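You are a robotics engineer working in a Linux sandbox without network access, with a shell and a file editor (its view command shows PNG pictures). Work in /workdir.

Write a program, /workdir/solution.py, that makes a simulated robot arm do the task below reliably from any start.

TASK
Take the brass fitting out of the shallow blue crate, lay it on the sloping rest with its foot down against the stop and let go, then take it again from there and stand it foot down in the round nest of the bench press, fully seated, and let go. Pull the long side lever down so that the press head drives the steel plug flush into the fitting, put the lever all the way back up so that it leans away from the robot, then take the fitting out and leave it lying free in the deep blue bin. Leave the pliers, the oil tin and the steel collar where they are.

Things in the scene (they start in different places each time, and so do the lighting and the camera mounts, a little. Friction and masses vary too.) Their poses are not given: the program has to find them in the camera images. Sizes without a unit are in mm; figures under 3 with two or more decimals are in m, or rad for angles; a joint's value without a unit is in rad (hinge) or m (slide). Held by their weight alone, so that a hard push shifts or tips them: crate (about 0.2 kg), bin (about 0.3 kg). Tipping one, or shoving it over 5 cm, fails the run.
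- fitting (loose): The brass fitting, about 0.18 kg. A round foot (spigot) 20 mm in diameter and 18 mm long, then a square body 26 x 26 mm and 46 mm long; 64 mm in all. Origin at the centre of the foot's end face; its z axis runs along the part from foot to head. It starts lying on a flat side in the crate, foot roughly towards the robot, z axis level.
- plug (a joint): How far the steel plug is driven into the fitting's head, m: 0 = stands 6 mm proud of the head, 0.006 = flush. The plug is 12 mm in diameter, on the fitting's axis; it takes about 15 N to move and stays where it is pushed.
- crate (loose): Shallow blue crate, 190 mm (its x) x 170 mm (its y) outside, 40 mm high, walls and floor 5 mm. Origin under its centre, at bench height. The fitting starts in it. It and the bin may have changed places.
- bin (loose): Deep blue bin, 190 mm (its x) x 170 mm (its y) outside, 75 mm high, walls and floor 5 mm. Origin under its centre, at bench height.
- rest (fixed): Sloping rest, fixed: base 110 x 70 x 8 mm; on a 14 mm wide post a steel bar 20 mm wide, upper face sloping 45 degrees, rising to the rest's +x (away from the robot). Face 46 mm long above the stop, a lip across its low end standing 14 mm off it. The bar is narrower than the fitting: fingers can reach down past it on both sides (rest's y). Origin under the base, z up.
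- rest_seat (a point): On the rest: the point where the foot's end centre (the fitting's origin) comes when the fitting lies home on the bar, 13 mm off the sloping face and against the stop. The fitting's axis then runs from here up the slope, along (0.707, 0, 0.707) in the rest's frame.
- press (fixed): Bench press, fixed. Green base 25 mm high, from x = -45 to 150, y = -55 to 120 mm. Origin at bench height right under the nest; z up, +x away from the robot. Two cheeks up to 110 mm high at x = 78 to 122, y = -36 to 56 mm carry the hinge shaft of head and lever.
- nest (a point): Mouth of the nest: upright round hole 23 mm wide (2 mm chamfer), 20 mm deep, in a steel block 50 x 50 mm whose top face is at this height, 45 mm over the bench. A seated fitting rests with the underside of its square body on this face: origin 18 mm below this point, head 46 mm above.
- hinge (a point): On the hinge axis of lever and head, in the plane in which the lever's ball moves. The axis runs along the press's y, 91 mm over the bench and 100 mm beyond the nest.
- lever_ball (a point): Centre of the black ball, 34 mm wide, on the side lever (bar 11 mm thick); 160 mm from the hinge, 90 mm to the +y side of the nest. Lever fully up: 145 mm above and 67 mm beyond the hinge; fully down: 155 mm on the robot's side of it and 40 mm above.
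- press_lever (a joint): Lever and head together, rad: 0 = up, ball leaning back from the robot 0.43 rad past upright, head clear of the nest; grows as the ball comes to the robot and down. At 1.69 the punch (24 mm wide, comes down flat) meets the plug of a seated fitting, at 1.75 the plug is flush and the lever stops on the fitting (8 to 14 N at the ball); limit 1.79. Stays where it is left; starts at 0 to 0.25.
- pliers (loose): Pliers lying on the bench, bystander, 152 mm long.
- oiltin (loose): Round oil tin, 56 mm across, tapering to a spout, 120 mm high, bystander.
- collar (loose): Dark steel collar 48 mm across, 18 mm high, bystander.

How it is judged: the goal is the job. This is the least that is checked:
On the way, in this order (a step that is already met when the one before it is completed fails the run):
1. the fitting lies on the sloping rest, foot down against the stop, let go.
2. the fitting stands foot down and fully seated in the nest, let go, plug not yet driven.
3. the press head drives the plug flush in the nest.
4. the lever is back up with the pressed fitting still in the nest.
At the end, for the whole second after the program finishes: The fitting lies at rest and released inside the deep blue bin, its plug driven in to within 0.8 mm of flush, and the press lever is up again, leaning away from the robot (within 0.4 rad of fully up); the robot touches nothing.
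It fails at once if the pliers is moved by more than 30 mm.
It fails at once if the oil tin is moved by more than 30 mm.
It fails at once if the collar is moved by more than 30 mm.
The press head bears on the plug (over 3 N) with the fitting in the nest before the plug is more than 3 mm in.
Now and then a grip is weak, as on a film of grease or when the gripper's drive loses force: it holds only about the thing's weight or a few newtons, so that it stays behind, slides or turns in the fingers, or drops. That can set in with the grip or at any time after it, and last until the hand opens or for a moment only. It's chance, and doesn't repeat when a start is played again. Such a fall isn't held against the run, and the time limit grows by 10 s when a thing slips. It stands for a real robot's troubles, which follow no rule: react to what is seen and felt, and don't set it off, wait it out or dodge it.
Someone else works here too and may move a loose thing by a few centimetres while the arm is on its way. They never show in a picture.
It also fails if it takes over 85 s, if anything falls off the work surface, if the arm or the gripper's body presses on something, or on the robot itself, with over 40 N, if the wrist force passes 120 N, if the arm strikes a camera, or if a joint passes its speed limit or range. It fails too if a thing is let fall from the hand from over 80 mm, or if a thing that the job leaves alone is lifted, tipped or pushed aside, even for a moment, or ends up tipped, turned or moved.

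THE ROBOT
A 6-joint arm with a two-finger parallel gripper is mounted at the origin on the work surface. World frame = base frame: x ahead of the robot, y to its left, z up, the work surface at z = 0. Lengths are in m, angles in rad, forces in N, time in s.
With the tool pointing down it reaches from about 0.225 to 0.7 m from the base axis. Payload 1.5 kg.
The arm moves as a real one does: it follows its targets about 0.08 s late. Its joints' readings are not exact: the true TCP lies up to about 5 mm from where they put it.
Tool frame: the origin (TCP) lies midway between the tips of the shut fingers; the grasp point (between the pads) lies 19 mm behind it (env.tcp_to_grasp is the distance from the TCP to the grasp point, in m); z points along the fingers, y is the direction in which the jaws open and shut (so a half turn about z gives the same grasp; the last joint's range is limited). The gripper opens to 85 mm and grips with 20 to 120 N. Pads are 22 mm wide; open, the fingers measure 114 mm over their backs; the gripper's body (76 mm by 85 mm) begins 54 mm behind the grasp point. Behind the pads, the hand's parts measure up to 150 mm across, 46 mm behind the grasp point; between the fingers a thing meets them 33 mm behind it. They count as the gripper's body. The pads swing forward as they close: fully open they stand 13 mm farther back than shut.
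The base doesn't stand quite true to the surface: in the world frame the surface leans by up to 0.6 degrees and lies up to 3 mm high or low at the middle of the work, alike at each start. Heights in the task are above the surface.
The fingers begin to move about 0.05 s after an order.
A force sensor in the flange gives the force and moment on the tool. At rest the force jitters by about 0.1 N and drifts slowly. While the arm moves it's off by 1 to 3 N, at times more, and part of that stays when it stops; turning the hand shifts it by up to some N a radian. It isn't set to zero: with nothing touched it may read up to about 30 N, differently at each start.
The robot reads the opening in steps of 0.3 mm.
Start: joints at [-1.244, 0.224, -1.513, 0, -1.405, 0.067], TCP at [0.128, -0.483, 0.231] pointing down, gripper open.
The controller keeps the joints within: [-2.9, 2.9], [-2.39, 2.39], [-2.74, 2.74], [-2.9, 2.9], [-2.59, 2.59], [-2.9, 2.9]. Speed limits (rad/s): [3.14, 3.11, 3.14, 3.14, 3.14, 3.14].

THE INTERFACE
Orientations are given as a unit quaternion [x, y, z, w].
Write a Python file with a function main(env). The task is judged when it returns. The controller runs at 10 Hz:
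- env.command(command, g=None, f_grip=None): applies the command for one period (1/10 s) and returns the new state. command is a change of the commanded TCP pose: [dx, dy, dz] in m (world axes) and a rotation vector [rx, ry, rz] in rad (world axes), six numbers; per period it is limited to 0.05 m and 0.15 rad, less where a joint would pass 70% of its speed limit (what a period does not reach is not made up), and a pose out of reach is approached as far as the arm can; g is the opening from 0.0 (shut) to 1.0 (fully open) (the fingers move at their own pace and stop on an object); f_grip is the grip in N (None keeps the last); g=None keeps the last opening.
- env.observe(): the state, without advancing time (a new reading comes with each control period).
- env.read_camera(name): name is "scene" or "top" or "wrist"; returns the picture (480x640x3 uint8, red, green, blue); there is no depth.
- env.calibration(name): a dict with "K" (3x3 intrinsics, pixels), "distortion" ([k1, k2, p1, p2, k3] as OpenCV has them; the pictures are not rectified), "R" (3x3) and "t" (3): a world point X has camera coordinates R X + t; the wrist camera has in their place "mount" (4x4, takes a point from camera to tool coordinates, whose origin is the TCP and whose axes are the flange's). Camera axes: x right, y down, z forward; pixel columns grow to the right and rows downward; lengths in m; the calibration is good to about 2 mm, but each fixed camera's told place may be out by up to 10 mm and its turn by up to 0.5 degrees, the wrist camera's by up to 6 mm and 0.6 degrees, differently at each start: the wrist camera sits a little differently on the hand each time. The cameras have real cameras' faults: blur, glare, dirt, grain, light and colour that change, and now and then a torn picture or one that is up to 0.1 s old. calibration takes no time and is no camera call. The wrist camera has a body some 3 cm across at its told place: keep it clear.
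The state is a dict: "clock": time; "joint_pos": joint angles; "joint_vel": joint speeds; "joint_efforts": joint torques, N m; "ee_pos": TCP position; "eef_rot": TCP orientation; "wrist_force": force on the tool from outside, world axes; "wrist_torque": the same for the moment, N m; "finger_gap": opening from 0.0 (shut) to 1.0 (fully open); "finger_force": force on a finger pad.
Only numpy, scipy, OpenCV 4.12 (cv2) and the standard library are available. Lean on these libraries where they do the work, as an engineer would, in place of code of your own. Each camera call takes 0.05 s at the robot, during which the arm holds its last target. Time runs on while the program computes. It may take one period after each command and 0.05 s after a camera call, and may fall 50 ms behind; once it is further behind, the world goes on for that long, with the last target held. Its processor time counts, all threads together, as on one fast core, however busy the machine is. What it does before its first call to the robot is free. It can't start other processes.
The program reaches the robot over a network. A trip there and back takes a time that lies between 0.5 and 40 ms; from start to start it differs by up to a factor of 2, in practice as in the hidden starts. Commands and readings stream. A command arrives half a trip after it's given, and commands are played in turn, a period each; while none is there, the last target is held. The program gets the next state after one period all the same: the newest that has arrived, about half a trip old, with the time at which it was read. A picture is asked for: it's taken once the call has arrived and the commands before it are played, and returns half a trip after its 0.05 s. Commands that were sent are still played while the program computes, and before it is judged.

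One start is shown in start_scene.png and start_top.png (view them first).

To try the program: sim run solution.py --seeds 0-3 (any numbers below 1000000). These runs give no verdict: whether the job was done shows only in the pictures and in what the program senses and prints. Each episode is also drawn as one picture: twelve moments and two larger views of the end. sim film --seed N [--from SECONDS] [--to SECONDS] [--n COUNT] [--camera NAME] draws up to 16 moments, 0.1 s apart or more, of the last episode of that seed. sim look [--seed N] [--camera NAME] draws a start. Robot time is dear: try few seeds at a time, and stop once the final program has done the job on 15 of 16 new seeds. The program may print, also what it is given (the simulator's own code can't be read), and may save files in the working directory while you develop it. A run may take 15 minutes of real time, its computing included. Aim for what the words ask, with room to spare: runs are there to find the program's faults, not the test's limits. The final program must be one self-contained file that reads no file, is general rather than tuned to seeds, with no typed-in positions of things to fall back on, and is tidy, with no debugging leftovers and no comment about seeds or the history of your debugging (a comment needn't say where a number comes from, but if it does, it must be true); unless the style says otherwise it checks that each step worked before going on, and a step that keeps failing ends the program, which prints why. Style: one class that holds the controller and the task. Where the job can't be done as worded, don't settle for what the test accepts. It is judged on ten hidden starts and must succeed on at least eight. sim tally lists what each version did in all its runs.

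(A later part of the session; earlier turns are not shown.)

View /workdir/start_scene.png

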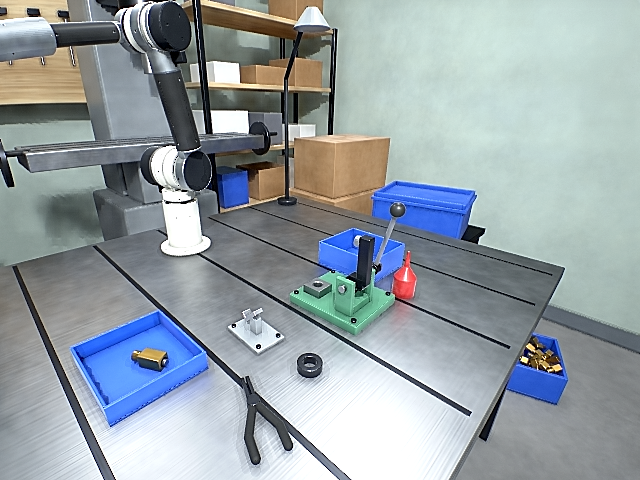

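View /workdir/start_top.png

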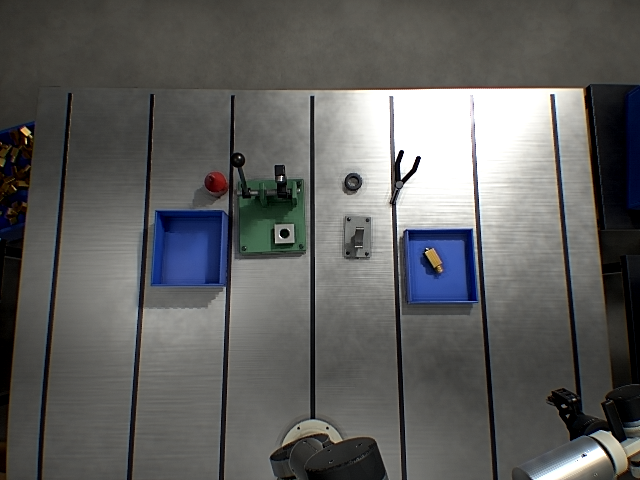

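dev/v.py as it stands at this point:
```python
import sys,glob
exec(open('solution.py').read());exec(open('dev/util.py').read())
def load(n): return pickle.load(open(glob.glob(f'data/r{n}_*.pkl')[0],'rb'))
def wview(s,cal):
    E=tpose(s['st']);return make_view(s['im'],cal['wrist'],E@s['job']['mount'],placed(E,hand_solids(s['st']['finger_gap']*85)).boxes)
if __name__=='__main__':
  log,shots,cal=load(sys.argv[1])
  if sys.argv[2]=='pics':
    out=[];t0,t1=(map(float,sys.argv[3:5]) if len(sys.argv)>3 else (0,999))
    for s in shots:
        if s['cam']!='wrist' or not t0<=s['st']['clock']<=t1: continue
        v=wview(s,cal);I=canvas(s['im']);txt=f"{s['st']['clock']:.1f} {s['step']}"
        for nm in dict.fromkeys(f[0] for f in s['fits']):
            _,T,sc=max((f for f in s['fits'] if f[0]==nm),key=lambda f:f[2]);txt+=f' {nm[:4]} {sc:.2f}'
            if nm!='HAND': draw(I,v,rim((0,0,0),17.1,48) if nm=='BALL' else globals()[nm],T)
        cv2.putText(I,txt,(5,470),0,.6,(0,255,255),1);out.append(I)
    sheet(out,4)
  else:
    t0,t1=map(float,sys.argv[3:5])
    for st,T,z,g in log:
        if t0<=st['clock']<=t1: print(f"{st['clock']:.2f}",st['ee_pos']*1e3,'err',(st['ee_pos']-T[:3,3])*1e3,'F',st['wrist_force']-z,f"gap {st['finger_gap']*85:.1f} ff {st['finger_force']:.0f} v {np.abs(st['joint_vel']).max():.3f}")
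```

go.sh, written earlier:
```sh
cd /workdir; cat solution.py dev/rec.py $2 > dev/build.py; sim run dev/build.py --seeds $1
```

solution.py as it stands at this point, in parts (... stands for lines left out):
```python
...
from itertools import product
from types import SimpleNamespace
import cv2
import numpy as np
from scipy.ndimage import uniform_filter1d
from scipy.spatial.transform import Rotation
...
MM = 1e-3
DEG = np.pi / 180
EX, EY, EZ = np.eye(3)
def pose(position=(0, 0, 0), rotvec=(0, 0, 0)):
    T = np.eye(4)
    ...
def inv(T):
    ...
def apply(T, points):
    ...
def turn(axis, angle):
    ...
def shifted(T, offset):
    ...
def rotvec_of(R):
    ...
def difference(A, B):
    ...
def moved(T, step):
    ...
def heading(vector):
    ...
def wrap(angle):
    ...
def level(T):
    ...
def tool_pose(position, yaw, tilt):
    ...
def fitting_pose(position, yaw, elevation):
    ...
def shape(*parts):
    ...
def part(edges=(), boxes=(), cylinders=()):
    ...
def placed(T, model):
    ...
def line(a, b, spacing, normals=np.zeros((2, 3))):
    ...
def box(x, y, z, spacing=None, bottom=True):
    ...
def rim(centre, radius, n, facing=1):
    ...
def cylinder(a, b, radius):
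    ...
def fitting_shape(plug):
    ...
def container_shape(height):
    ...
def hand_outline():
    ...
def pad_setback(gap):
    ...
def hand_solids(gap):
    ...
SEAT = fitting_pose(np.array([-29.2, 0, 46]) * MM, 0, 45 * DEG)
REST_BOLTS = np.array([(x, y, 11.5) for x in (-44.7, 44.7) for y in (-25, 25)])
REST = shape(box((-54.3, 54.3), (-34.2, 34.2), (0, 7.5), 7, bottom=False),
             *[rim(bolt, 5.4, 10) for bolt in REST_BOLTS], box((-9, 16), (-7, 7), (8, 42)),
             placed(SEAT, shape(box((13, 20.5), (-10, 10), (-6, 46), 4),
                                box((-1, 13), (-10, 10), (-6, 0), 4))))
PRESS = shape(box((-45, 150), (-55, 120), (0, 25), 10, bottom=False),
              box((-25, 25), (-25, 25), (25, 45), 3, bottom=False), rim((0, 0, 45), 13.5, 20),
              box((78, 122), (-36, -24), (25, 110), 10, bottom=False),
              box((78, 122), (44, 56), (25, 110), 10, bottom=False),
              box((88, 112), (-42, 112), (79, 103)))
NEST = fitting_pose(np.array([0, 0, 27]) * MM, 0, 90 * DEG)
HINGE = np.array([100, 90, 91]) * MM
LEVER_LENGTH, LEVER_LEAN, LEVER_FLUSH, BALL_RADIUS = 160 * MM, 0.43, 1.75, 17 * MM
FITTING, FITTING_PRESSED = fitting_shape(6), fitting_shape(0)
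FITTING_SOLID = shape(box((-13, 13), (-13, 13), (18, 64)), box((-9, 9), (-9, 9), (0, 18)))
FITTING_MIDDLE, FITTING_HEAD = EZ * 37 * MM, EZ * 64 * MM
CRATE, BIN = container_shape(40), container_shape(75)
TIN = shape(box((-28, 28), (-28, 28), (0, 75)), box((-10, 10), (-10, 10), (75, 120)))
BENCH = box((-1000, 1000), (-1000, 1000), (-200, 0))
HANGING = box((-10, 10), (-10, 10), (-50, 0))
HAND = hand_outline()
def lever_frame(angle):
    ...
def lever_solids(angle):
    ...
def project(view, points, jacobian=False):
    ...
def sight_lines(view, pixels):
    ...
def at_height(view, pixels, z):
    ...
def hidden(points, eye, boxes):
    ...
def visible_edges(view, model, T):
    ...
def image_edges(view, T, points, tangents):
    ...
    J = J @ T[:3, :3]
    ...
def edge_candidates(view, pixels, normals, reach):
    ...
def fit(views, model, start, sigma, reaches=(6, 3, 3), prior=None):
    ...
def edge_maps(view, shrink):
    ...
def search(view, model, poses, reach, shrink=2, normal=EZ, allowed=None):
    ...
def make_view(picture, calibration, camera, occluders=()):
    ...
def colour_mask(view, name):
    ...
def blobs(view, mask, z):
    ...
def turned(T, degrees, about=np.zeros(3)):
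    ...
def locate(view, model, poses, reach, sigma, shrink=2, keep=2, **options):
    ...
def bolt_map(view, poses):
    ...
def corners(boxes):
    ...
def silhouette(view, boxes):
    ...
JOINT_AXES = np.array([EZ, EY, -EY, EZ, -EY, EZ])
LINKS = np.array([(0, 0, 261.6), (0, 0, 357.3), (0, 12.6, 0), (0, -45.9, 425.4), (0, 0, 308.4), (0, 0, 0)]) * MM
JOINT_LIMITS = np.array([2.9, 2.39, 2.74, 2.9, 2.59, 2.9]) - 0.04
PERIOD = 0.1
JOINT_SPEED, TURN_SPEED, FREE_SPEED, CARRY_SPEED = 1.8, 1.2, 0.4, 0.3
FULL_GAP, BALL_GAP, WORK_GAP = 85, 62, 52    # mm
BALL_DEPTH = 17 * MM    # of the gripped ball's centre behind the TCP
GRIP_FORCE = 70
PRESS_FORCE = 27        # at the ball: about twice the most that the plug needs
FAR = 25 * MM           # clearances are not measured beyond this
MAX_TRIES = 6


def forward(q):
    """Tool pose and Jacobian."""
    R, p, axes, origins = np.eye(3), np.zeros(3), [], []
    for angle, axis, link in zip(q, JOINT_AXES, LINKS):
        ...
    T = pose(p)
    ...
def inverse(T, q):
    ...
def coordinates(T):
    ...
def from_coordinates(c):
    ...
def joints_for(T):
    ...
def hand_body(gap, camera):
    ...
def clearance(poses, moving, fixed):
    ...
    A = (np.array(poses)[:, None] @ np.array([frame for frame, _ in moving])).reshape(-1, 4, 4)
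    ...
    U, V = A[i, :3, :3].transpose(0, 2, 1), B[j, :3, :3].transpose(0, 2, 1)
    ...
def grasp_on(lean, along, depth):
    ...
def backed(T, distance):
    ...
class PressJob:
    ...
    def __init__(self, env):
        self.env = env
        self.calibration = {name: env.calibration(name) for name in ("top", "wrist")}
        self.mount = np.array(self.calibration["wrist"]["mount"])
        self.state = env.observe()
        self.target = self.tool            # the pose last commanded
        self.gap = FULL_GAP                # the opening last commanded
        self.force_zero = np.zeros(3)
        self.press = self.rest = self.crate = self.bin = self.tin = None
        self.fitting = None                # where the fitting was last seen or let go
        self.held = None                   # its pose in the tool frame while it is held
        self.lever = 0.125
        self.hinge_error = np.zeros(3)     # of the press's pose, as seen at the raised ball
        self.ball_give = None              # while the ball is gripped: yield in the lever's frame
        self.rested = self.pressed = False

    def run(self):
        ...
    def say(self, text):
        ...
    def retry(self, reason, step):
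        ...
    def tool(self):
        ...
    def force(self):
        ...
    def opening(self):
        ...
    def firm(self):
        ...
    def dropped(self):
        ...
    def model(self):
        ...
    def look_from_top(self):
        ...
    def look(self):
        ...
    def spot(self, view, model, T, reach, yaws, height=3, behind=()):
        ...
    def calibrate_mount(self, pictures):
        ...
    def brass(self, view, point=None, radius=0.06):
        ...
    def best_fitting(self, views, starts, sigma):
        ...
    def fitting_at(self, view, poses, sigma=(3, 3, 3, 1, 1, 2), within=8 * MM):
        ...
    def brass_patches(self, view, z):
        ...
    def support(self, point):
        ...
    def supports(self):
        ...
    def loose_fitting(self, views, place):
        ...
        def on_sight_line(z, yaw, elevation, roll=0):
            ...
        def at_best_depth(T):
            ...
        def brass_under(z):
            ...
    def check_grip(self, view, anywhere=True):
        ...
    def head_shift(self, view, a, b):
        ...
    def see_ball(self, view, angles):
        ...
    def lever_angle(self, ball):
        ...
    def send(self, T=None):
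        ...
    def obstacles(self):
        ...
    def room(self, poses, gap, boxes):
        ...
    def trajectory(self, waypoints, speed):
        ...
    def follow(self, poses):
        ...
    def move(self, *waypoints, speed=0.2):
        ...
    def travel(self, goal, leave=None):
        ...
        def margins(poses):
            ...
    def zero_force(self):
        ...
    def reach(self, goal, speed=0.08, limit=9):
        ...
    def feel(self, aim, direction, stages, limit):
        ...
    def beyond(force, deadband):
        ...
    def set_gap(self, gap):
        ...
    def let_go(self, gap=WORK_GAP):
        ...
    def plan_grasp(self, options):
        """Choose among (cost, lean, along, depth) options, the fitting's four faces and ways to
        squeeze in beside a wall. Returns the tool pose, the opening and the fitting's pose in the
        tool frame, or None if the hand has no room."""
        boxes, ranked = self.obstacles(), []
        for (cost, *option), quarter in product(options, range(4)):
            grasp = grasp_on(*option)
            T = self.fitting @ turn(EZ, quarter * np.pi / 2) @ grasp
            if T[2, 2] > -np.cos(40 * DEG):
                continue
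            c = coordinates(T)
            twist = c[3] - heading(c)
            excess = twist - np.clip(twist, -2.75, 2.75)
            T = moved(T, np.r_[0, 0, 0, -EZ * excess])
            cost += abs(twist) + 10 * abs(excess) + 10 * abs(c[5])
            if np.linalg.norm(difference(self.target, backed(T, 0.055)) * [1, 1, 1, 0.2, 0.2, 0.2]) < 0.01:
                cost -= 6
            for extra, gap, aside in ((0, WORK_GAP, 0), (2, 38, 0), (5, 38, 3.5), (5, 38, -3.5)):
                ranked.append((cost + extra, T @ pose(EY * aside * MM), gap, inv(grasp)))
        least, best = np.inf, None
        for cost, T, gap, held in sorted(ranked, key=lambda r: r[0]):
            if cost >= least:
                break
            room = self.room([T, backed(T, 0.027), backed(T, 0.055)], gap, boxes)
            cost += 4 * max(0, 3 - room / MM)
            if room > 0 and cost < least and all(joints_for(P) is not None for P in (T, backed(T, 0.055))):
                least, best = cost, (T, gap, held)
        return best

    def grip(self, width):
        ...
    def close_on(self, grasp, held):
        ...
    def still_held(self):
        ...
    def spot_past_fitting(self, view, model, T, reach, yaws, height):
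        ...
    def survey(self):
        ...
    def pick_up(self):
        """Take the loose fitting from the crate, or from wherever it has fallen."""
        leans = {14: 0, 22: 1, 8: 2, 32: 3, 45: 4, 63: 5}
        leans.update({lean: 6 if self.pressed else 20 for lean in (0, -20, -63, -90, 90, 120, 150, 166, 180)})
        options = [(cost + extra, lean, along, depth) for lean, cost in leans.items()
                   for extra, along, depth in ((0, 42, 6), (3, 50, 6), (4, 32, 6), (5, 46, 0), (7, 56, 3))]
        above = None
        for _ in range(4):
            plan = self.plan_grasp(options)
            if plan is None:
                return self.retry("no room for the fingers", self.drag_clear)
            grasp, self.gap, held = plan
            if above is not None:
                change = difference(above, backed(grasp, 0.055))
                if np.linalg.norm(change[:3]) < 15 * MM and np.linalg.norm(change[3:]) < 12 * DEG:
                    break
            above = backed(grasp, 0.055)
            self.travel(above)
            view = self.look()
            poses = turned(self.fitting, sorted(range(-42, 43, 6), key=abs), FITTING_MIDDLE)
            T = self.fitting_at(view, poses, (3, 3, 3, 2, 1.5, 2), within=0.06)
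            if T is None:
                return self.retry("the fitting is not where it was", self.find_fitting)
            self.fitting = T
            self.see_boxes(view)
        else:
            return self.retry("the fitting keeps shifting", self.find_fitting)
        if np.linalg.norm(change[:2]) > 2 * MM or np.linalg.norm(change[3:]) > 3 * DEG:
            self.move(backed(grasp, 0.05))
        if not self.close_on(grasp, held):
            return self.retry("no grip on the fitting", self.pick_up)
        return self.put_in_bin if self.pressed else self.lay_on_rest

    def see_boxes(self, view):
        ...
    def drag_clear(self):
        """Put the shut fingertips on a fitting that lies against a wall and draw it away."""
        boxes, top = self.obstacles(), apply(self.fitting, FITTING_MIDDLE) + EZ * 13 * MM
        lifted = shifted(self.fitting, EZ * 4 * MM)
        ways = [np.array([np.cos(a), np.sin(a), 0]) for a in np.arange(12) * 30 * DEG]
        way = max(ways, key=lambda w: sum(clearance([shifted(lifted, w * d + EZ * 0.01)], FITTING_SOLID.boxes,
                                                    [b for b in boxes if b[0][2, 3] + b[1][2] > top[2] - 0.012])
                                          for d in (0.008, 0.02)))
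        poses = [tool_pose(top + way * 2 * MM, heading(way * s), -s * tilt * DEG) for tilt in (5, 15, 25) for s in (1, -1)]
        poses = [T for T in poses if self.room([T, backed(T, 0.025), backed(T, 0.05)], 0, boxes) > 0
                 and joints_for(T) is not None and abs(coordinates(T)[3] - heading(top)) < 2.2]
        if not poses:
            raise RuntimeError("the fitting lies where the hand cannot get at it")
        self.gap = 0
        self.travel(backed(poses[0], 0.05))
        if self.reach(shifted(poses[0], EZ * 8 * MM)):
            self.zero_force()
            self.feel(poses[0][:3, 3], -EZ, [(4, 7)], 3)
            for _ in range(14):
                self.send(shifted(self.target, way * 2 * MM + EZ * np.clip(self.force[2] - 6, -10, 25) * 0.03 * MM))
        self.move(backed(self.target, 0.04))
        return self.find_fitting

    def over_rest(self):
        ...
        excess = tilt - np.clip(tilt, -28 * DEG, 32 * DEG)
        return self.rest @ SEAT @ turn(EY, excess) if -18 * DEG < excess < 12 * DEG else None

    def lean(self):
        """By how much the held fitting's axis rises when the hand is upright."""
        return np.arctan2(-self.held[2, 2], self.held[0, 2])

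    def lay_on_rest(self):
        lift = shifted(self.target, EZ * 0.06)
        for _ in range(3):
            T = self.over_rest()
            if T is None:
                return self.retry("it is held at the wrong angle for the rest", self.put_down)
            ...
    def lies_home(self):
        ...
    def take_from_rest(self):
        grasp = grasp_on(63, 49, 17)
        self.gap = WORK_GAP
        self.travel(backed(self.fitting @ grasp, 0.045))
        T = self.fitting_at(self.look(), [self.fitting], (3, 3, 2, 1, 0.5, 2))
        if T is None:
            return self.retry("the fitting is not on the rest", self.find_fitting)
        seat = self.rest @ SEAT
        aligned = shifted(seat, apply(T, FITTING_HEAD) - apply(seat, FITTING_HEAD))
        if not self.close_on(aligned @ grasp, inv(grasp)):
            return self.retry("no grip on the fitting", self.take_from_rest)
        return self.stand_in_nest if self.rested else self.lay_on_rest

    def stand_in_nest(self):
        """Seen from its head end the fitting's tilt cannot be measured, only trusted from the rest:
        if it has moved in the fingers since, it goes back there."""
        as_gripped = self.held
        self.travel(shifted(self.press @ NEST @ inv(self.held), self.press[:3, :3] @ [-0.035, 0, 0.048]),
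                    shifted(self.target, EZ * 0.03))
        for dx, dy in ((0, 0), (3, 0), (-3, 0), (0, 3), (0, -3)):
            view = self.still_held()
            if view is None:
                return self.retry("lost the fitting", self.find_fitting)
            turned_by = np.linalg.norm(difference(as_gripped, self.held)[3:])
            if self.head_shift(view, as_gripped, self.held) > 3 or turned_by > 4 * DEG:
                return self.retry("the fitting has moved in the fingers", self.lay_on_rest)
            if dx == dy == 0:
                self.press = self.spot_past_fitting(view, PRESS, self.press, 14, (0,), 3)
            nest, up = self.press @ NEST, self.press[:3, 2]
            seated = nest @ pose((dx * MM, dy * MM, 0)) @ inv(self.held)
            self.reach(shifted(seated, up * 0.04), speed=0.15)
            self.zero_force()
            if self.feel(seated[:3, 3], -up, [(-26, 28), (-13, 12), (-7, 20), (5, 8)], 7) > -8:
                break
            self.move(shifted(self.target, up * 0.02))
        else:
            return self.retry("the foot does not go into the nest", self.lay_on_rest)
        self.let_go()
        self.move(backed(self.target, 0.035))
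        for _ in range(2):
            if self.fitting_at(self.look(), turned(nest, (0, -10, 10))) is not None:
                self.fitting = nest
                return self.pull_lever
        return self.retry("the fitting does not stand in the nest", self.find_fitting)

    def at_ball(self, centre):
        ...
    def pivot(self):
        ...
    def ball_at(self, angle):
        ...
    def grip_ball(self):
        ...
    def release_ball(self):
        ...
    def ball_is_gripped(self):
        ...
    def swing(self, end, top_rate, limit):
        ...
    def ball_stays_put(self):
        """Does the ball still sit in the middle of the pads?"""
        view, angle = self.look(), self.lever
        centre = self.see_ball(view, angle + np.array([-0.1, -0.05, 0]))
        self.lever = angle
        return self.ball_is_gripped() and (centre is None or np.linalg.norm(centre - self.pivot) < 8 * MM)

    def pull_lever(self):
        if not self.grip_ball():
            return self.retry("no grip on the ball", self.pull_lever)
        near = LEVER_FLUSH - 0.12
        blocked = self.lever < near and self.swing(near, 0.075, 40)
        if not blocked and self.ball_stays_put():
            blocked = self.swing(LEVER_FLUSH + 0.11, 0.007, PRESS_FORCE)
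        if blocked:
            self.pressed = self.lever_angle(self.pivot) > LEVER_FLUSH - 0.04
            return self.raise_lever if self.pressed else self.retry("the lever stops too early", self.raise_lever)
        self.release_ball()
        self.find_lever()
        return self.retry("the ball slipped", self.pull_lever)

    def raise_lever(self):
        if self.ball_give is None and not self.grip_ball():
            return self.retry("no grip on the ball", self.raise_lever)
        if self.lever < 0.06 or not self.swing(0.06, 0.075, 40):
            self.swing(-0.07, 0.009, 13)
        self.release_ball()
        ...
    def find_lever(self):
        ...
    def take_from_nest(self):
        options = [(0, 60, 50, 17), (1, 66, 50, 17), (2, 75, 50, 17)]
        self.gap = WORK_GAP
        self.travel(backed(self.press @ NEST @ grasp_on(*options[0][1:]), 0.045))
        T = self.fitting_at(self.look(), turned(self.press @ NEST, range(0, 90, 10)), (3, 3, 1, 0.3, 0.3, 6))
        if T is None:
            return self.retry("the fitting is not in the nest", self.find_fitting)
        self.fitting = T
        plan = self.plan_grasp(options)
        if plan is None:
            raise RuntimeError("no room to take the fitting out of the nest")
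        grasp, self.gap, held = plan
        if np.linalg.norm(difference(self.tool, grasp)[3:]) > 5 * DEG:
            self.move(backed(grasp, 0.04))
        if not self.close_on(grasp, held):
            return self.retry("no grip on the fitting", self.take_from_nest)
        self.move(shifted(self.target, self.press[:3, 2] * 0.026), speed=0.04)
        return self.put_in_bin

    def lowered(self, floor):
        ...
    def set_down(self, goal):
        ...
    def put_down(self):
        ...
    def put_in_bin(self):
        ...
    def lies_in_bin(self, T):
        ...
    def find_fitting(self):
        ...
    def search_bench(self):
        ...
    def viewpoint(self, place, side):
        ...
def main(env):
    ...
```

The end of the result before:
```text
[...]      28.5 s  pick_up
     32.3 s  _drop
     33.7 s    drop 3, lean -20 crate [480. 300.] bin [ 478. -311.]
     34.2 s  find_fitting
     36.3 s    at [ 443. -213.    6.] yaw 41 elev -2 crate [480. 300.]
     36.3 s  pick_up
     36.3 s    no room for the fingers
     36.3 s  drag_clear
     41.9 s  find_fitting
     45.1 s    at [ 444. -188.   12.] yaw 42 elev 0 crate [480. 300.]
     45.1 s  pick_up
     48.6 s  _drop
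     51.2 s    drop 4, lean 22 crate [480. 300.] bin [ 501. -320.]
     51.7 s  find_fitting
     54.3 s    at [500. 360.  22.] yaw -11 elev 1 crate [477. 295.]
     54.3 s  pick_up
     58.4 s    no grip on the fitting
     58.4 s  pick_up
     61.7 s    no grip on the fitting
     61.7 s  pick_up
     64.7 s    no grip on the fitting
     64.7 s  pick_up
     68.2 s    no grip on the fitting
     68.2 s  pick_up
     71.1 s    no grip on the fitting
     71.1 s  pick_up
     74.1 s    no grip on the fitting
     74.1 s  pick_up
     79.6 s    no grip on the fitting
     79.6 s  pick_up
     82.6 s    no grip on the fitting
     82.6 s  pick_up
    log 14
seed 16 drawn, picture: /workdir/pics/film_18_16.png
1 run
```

```bash
cd /workdir; python3 dev/v.py 14 log 56.6 58.5 | cut -c1-110; python3 dev/v.py 14 log 15 17.2 | cut -c1-110; python3 dev/v.py 14 pics 26 66
```

View /workdir/m.png

```text
56.64 [509.09 357.01  36.73] err [ 1.96 -1.13  6.91] F [0.94 0.5  1.78] gap 51.9 ff 0 v 0.178
56.74 [507.44 357.47  29.05] err [ 2.07 -1.13  6.24] F [1.28 1.25 1.6 ] gap 51.9 ff 1 v 0.159
56.84 [505.45 357.97  22.31] err [ 1.3  -0.95  4.27] F [1.26 0.78 1.23] gap 51.9 ff 1 v 0.108
56.94 [504.07 358.29  17.82] err [ 0.46 -0.78  1.98] F [1.01 1.01 1.08] gap 51.9 ff 0 v 0.055
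57.04 [503.6  358.46  16.08] err [ 0.08 -0.63  0.59] F [0.83 0.46 1.13] gap 51.9 ff 0 v 0.015
57.14 [503.61 358.56  15.94] err [ 0.13 -0.85  0.75] F [ 0.26 -0.09  0.95] gap 51.9 ff 0 v 0.006
57.24 [503.74 359.02  15.98] err [ 0.27 -0.39  0.78] F [1.33 1.77 2.32] gap 47.3 ff 1 v 0.014
57.34 [503.72 359.26  16.1 ] err [ 0.25 -0.14  0.91] F [ 2.69  2.1  12.87] gap 32.7 ff 20 v 0.069
57.44 [503.91 359.28  16.44] err [ 0.44 -0.13  1.24] F [ 3.82 -1.88 34.47] gap 29.9 ff 66 v 0.003
57.54 [503.92 359.28  16.44] err [ 0.45 -0.13  1.24] F [ 3.48 -1.47 34.9 ] gap 29.9 ff 66 v 0.002
57.64 [503.28 359.05  15.4 ] err [-0.19 -0.36  0.21] F [-1.44 -0.43 -3.31] gap 34.5 ff 0 v 0.013
57.74 [503.24 359.    15.18] err [-0.23 -0.4  -0.01] F [-0.31 -0.99 -0.18] gap 49.4 ff 0 v 0.007
57.84 [503.27 359.05  15.25] err [-0.98 -0.13 -3.04] F [ 0.27 -0.36  0.58] gap 51.9 ff 0 v 0.004
57.94 [502.26 358.47  15.91] err [ -4.26  -0.06 -11.41] F [ 0.21 -0.44 -1.19] gap 51.9 ff 0 v 0.193
58.04 [502.22 358.63  24.17] err [ -7.92   1.14 -17.51] F [-0.48 -0.63 -1.96] gap 51.9 ff 0 v 0.293
58.14 [507.39 359.51  41.44] err [ -6.09   2.98 -13.5 ] F [ 0.89 -0.7   0.54] gap 51.9 ff 0 v 0.294
58.24 [512.83 358.62  56.67] err [-2.46  2.61 -5.46] F [ 0.52 -0.56  0.53] gap 51.9 ff 0 v 0.181
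58.34 [515.3  357.22  63.52] err [-0.42  1.33 -0.33] F [ 0.83 -0.06  0.18] gap 51.9 ff 0 v 0.061
58.44 [515.43 356.25  64.31] err [-0.29  0.37  0.44] F [ 0.47 -0.46 -0.23] gap 51.9 ff 0 v 0.014
15.05 [497.24 238.19  35.9 ] err [ 0.5  -1.21  1.08] F [0.18 0.09 0.29] gap 0.0 ff 0 v 0.014
15.15 [497.24 238.19  35.2 ] err [ 0.56 -1.33  1.08] F [0.06 0.05 0.39] gap 0.0 ff 0 v 0.012
15.25 [497.24 238.2   34.51] err [ 0.62 -1.45  1.08] F [0.02 0.08 0.44] gap 0.0 ff 0 v 0.014
15.35 [497.26 238.2   33.84] err [ 0.7  -1.58  1.12] F [-0.16  0.41  2.26] gap 0.0 ff 1 v 0.009
15.45 [497.28 238.35  33.71] err [ 0.78 -1.56  1.69] F [-0.7  -1.36  6.77] gap -0.0 ff 3 v 0.011
15.55 [497.28 238.48  33.68] err [ 0.79 -1.42 -0.03] F [-0.95 -1.96  8.58] gap -0.0 ff 4 v 0.003
15.65 [497.2  238.77  33.71] err [ 0.7  -3.13 -0.08] F [ 1.01 -1.73  9.5 ] gap -0.0 ff 4 v 0.021
15.75 [496.88 239.77  33.79] err [ 0.39 -4.13 -0.1 ] F [ 2.87 -1.85 10.77] gap 0.0 ff 5 v 0.028
15.85 [497.05 241.42  33.94] err [ 0.55 -4.48 -0.1 ] F [-0.59 -4.53 14.09] gap 0.0 ff 7 v 0.030
15.95 [497.24 243.41  33.98] err [ 0.75 -4.49 -0.3 ] F [ 0.47 -4.75 12.95] gap 0.0 ff 6 v 0.035
16.05 [497.23 245.36  34.01] err [ 0.74 -4.54 -0.48] F [ 0.63 -3.92 11.6 ] gap 0.0 ff 6 v 0.034
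16.15 [497.19 247.31  34.04] err [ 0.69 -4.6  -0.61] F [ 0.65 -3.43 10.82] gap 0.0 ff 5 v 0.038
16.25 [497.14 249.25  34.08] err [ 0.65 -4.65 -0.72] F [ 0.48 -3.52  9.82] gap 0.0 ff 5 v 0.035
16.35 [497.1  251.2   34.11] err [ 0.61 -4.71 -0.81] F [ 0.58 -3.47  9.13] gap 0.0 ff 5 v 0.033
16.45 [497.08 253.15  34.14] err [ 0.58 -4.76 -0.87] F [ 0.52 -2.71  8.77] gap 0.0 ff 4 v 0.039
16.55 [497.07 255.09  34.16] err [ 0.58 -4.81 -0.93] F [ 0.46 -3.17  8.27] gap 0.0 ff 4 v 0.035
16.65 [497.08 257.04  34.19] err [ 0.58 -4.86 -0.97] F [ 0.6  -2.89  7.88] gap 0.0 ff 4 v 0.035
16.75 [497.09 258.99  34.21] err [ 0.6  -4.91 -1.  ] F [-0.12 -3.2   8.02] gap 0.0 ff 4 v 0.036
16.85 [497.11 260.95  34.24] err [ 0.61 -4.96 -1.04] F [ 0.26 -3.51  8.34] gap 0.0 ff 4 v 0.037
16.95 [497.13 262.9   34.26] err [ 0.63 -5.01 -1.09] F [ 0.01 -3.35  7.13] gap 0.0 ff 4 v 0.037
17.05 [496.94 264.52  34.48] err [ 0.45 -3.66 -4.06] F [ 0.26 -0.02 -0.52] gap 0.0 ff 0 v 0.039
17.15 [494.82 264.9   36.03] err [ -1.68  -4.09 -11.66] F [-0.13  0.3  -1.92] gap 0.0 ff 0 v 0.193
```

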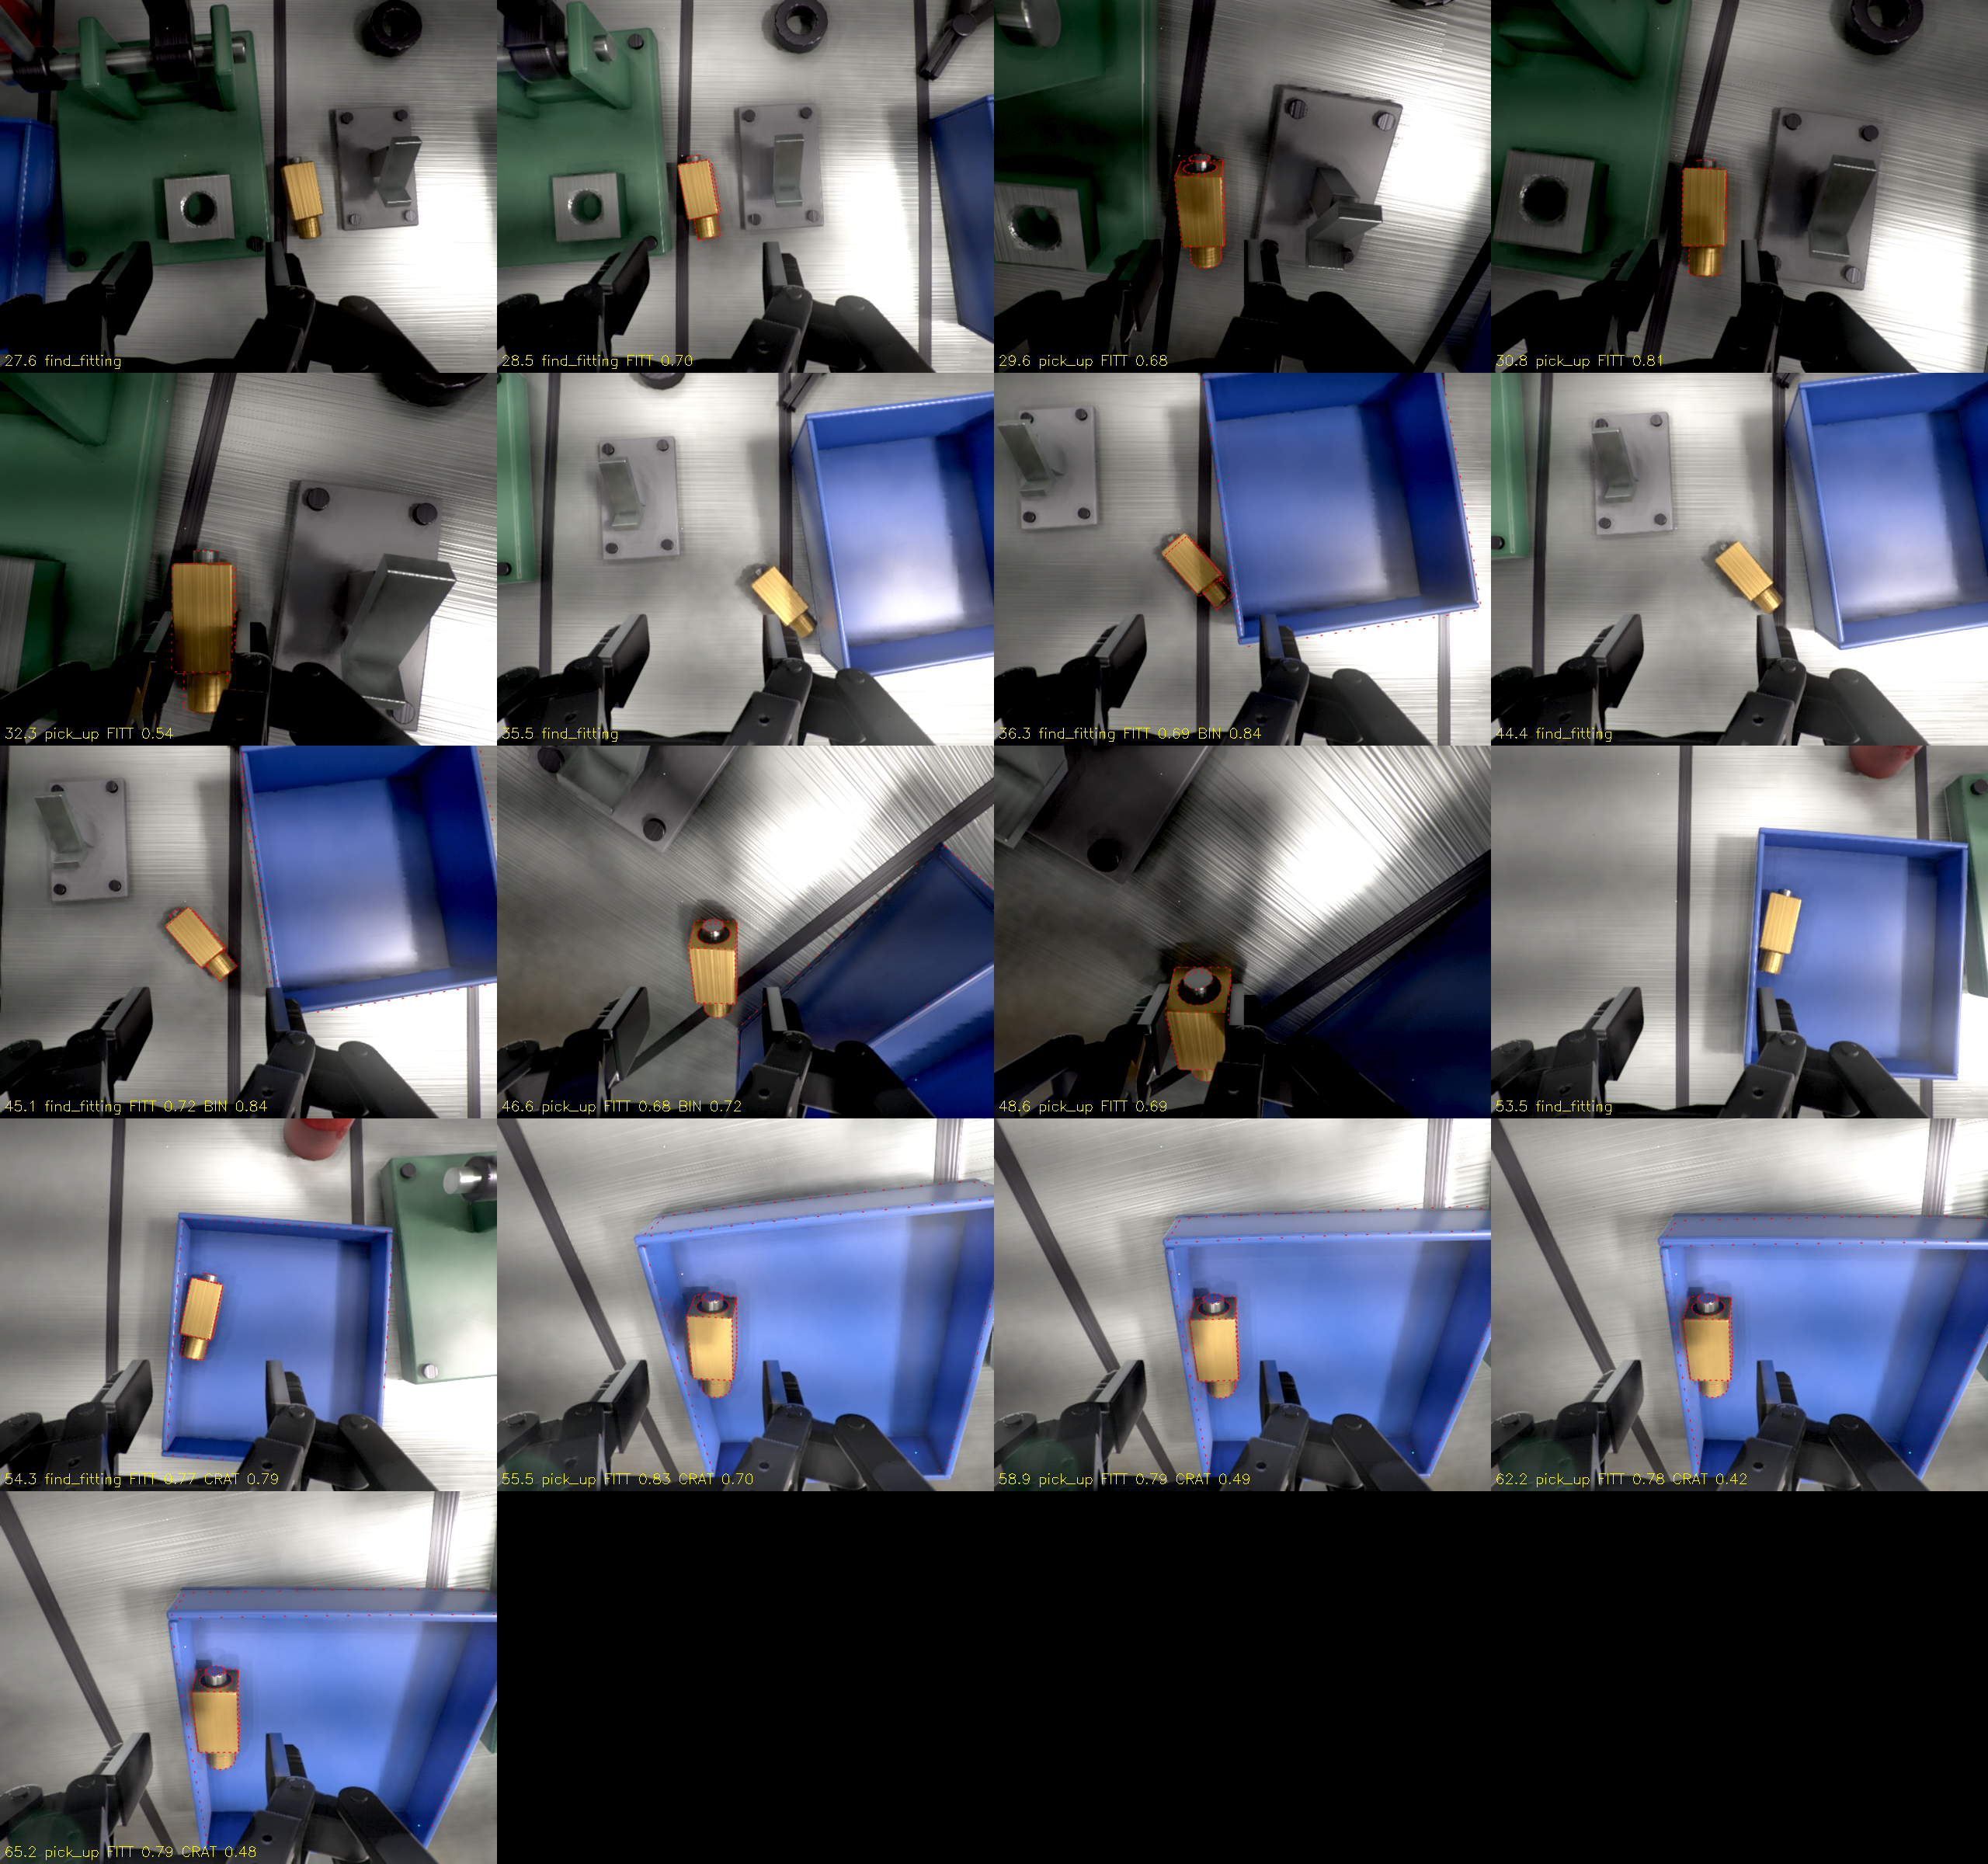

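```bash
cd /workdir; python3 - <<'E'
exec(open('dev/ed.py').read())
sub("ranked.append((cost + extra, T @ pose(EY * aside * MM), gap, inv(grasp)))","ranked.append((cost + extra, T @ pose(EY * aside * MM), gap, inv(grasp), T))")
sub("for cost, T, gap, held in sorted(ranked","for cost, T, gap, held, centred in sorted(ranked")
sub("""            room = self.room([T, backed(T, 0.027), backed(T, 0.055)], gap, boxes)
""","""            room = min(self.room([T, backed(T, 0.027), backed(T, 0.055)], gap, boxes), self.room([centred], 26, boxes))
""")
sub("""        self.move(backed(self.target, 0.04))
        return self.find_fitting
""","""            self.fitting = shifted(self.fitting, way * 0.025)
        self.move(backed(self.target, 0.04))
        return self.pick_up
""")
sub("""            return self.retry("no grip on the fitting", self.pick_up)
""","""            self.missed_picks += 1
            return self.retry("no grip on the fitting", self.pick_up if self.missed_picks % 3 else self.drag_clear)
""")
sub("        self.rested = self.pressed = False\n","        self.missed_picks = 0\n        self.rested = self.pressed = False\n")
sub("MAX_TRIES = 6","MAX_TRIES = 7")
sub("        self.travel(backed(poses[0], 0.05))\n        if self.reach(shifted(poses[0], EZ * 8 * MM)):","        self.travel(backed(poses[0], 0.04))\n        if self.reach(shifted(poses[0], EZ * 6 * MM)):")
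save()
E
cat > dev/turn.py <<'E'

_t={};_cnt={}
PLANS={0:{'lay_on_rest':(.6,.3,25.9),'pull_lever':(3.6,9,33.9)},
       1:{'stand_in_nest':(.4,.3,25.9),'raise_lever':(1.0,9,33.9),'put_in_bin':(2.2,.3,25.9)},
       2:{'lay_on_rest':(2.9,.5,25.9),'pull_lever':(6.3,9,33.9),'put_in_bin':(1.3,.6,30)}}
def HOOK(s,g):
    plan=PLANS[int(abs(s.job.calibration['top']['t'][0])*1e6)%3];now=s.job.state['clock']
    if s.step in plan:
        t0=_t.setdefault(s.step,now);a,d,w=plan[s.step]
        if t0+a<=now<t0+a+d and not _cnt.get(s.step):
            if g>.3: _cnt[s.step]=1;return g
            return w/85
    return g
E
bash dev/go.sh 17-19 dev/turn.py; ls data
```

```text
seed 17: ran (58.65 s, 1.04 s of it while the program computed)
  peaks (forces smoothed over 0.04 s; joint_speed as a share of its limit): {'wrist_N': 42.86, 'joint_speed': 0.54}
  printed:
      0.0 s  survey
      2.6 s  pick_up
      6.2 s  lay_on_rest
     12.4 s  take_from_rest
     15.1 s  stand_in_nest
     16.4 s    the fitting has moved in the fingers
     16.4 s  lay_on_rest
     23.5 s  take_from_rest
     26.3 s  stand_in_nest
     32.1 s  pull_lever
     39.6 s    the ball slipped
     39.6 s  pull_lever
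     43.7 s  raise_lever
     48.7 s  take_from_nest
     52.6 s  put_in_bin
     55.1 s    lost the fitting
     55.1 s  find_fitting
     57.3 s  done: the pressed fitting lies in the bin
    log 16
seed 18: ran (49.23 s, 1.3 s of it while the program computed)
  peaks (forces smoothed over 0.04 s; joint_speed as a share of its limit): {'wrist_N': 20.54, 'joint_speed': 0.52}
  printed:
      0.0 s  survey
      2.5 s  pick_up
      6.3 s  lay_on_rest
     13.3 s  take_from_rest
     14.5 s    the fitting is not on the rest
     14.5 s  find_fitting
     18.1 s  take_from_rest
     19.5 s    the fitting is not on the rest
     19.5 s  find_fitting
     23.1 s  take_from_rest
     24.5 s    the fitting is not on the rest
     24.5 s  find_fitting
     28.1 s  take_from_rest
     29.4 s    the fitting is not on the rest
     29.4 s  find_fitting
     33.0 s  take_from_rest
     34.4 s    the fitting is not on the rest
     34.4 s  find_fitting
     37.9 s  take_from_rest
     39.3 s    the fitting is not on the rest
     39.3 s  find_fitting
     42.9 s  take_from_rest
     44.3 s    the fitting is not on the rest
     44.3 s  find_fitting
     47.9 s  giving up: step 'take_from_rest' keeps failing
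    log 15
seed 19: ran (67.17 s, 1.04 s of it while the program computed)
  peaks (forces smoothed over 0.04 s; joint_speed as a share of its limit): {'wrist_N': 37.8, 'joint_speed': 0.54}
  printed:
      0.0 s  survey
      2.6 s  pick_up
      6.3 s  lay_on_rest
     13.4 s  take_from_rest
     16.2 s  stand_in_nest
     17.6 s    lost the fitting
     17.6 s  find_fitting
     19.9 s  pick_up
     23.5 s  lay_on_rest
     29.7 s  take_from_rest
     32.5 s  stand_in_nest
     38.4 s  pull_lever
     47.0 s  raise_lever
     49.1 s    the lever is not all the way up
     49.1 s  raise_lever
     55.6 s  take_from_nest
     59.5 s  put_in_bin
     65.8 s  done: the pressed fitting lies in the bin
    log 17
seed 17 drawn, picture: /workdir/pics/film_21_17.png
seed 18 drawn, picture: /workdir/pics/film_21_18.png
seed 19 drawn, picture: /workdir/pics/film_21_19.png
3 run
p1.pkl
r0_24184.pkl
r10_15909.pkl
r11_4174.pkl
r12_11554.pkl
r13_14142.pkl
r14_22661.pkl
r15_7750.pkl
r16_17048.pkl
r17_4324.pkl
r1_16555.pkl
r2_3897.pkl
r3_16555.pkl
r4_4075.pkl
r5_9707.pkl
r6_18873.pkl
r7_690.pkl
r8_23407.pkl
r9_19630.pkl
```

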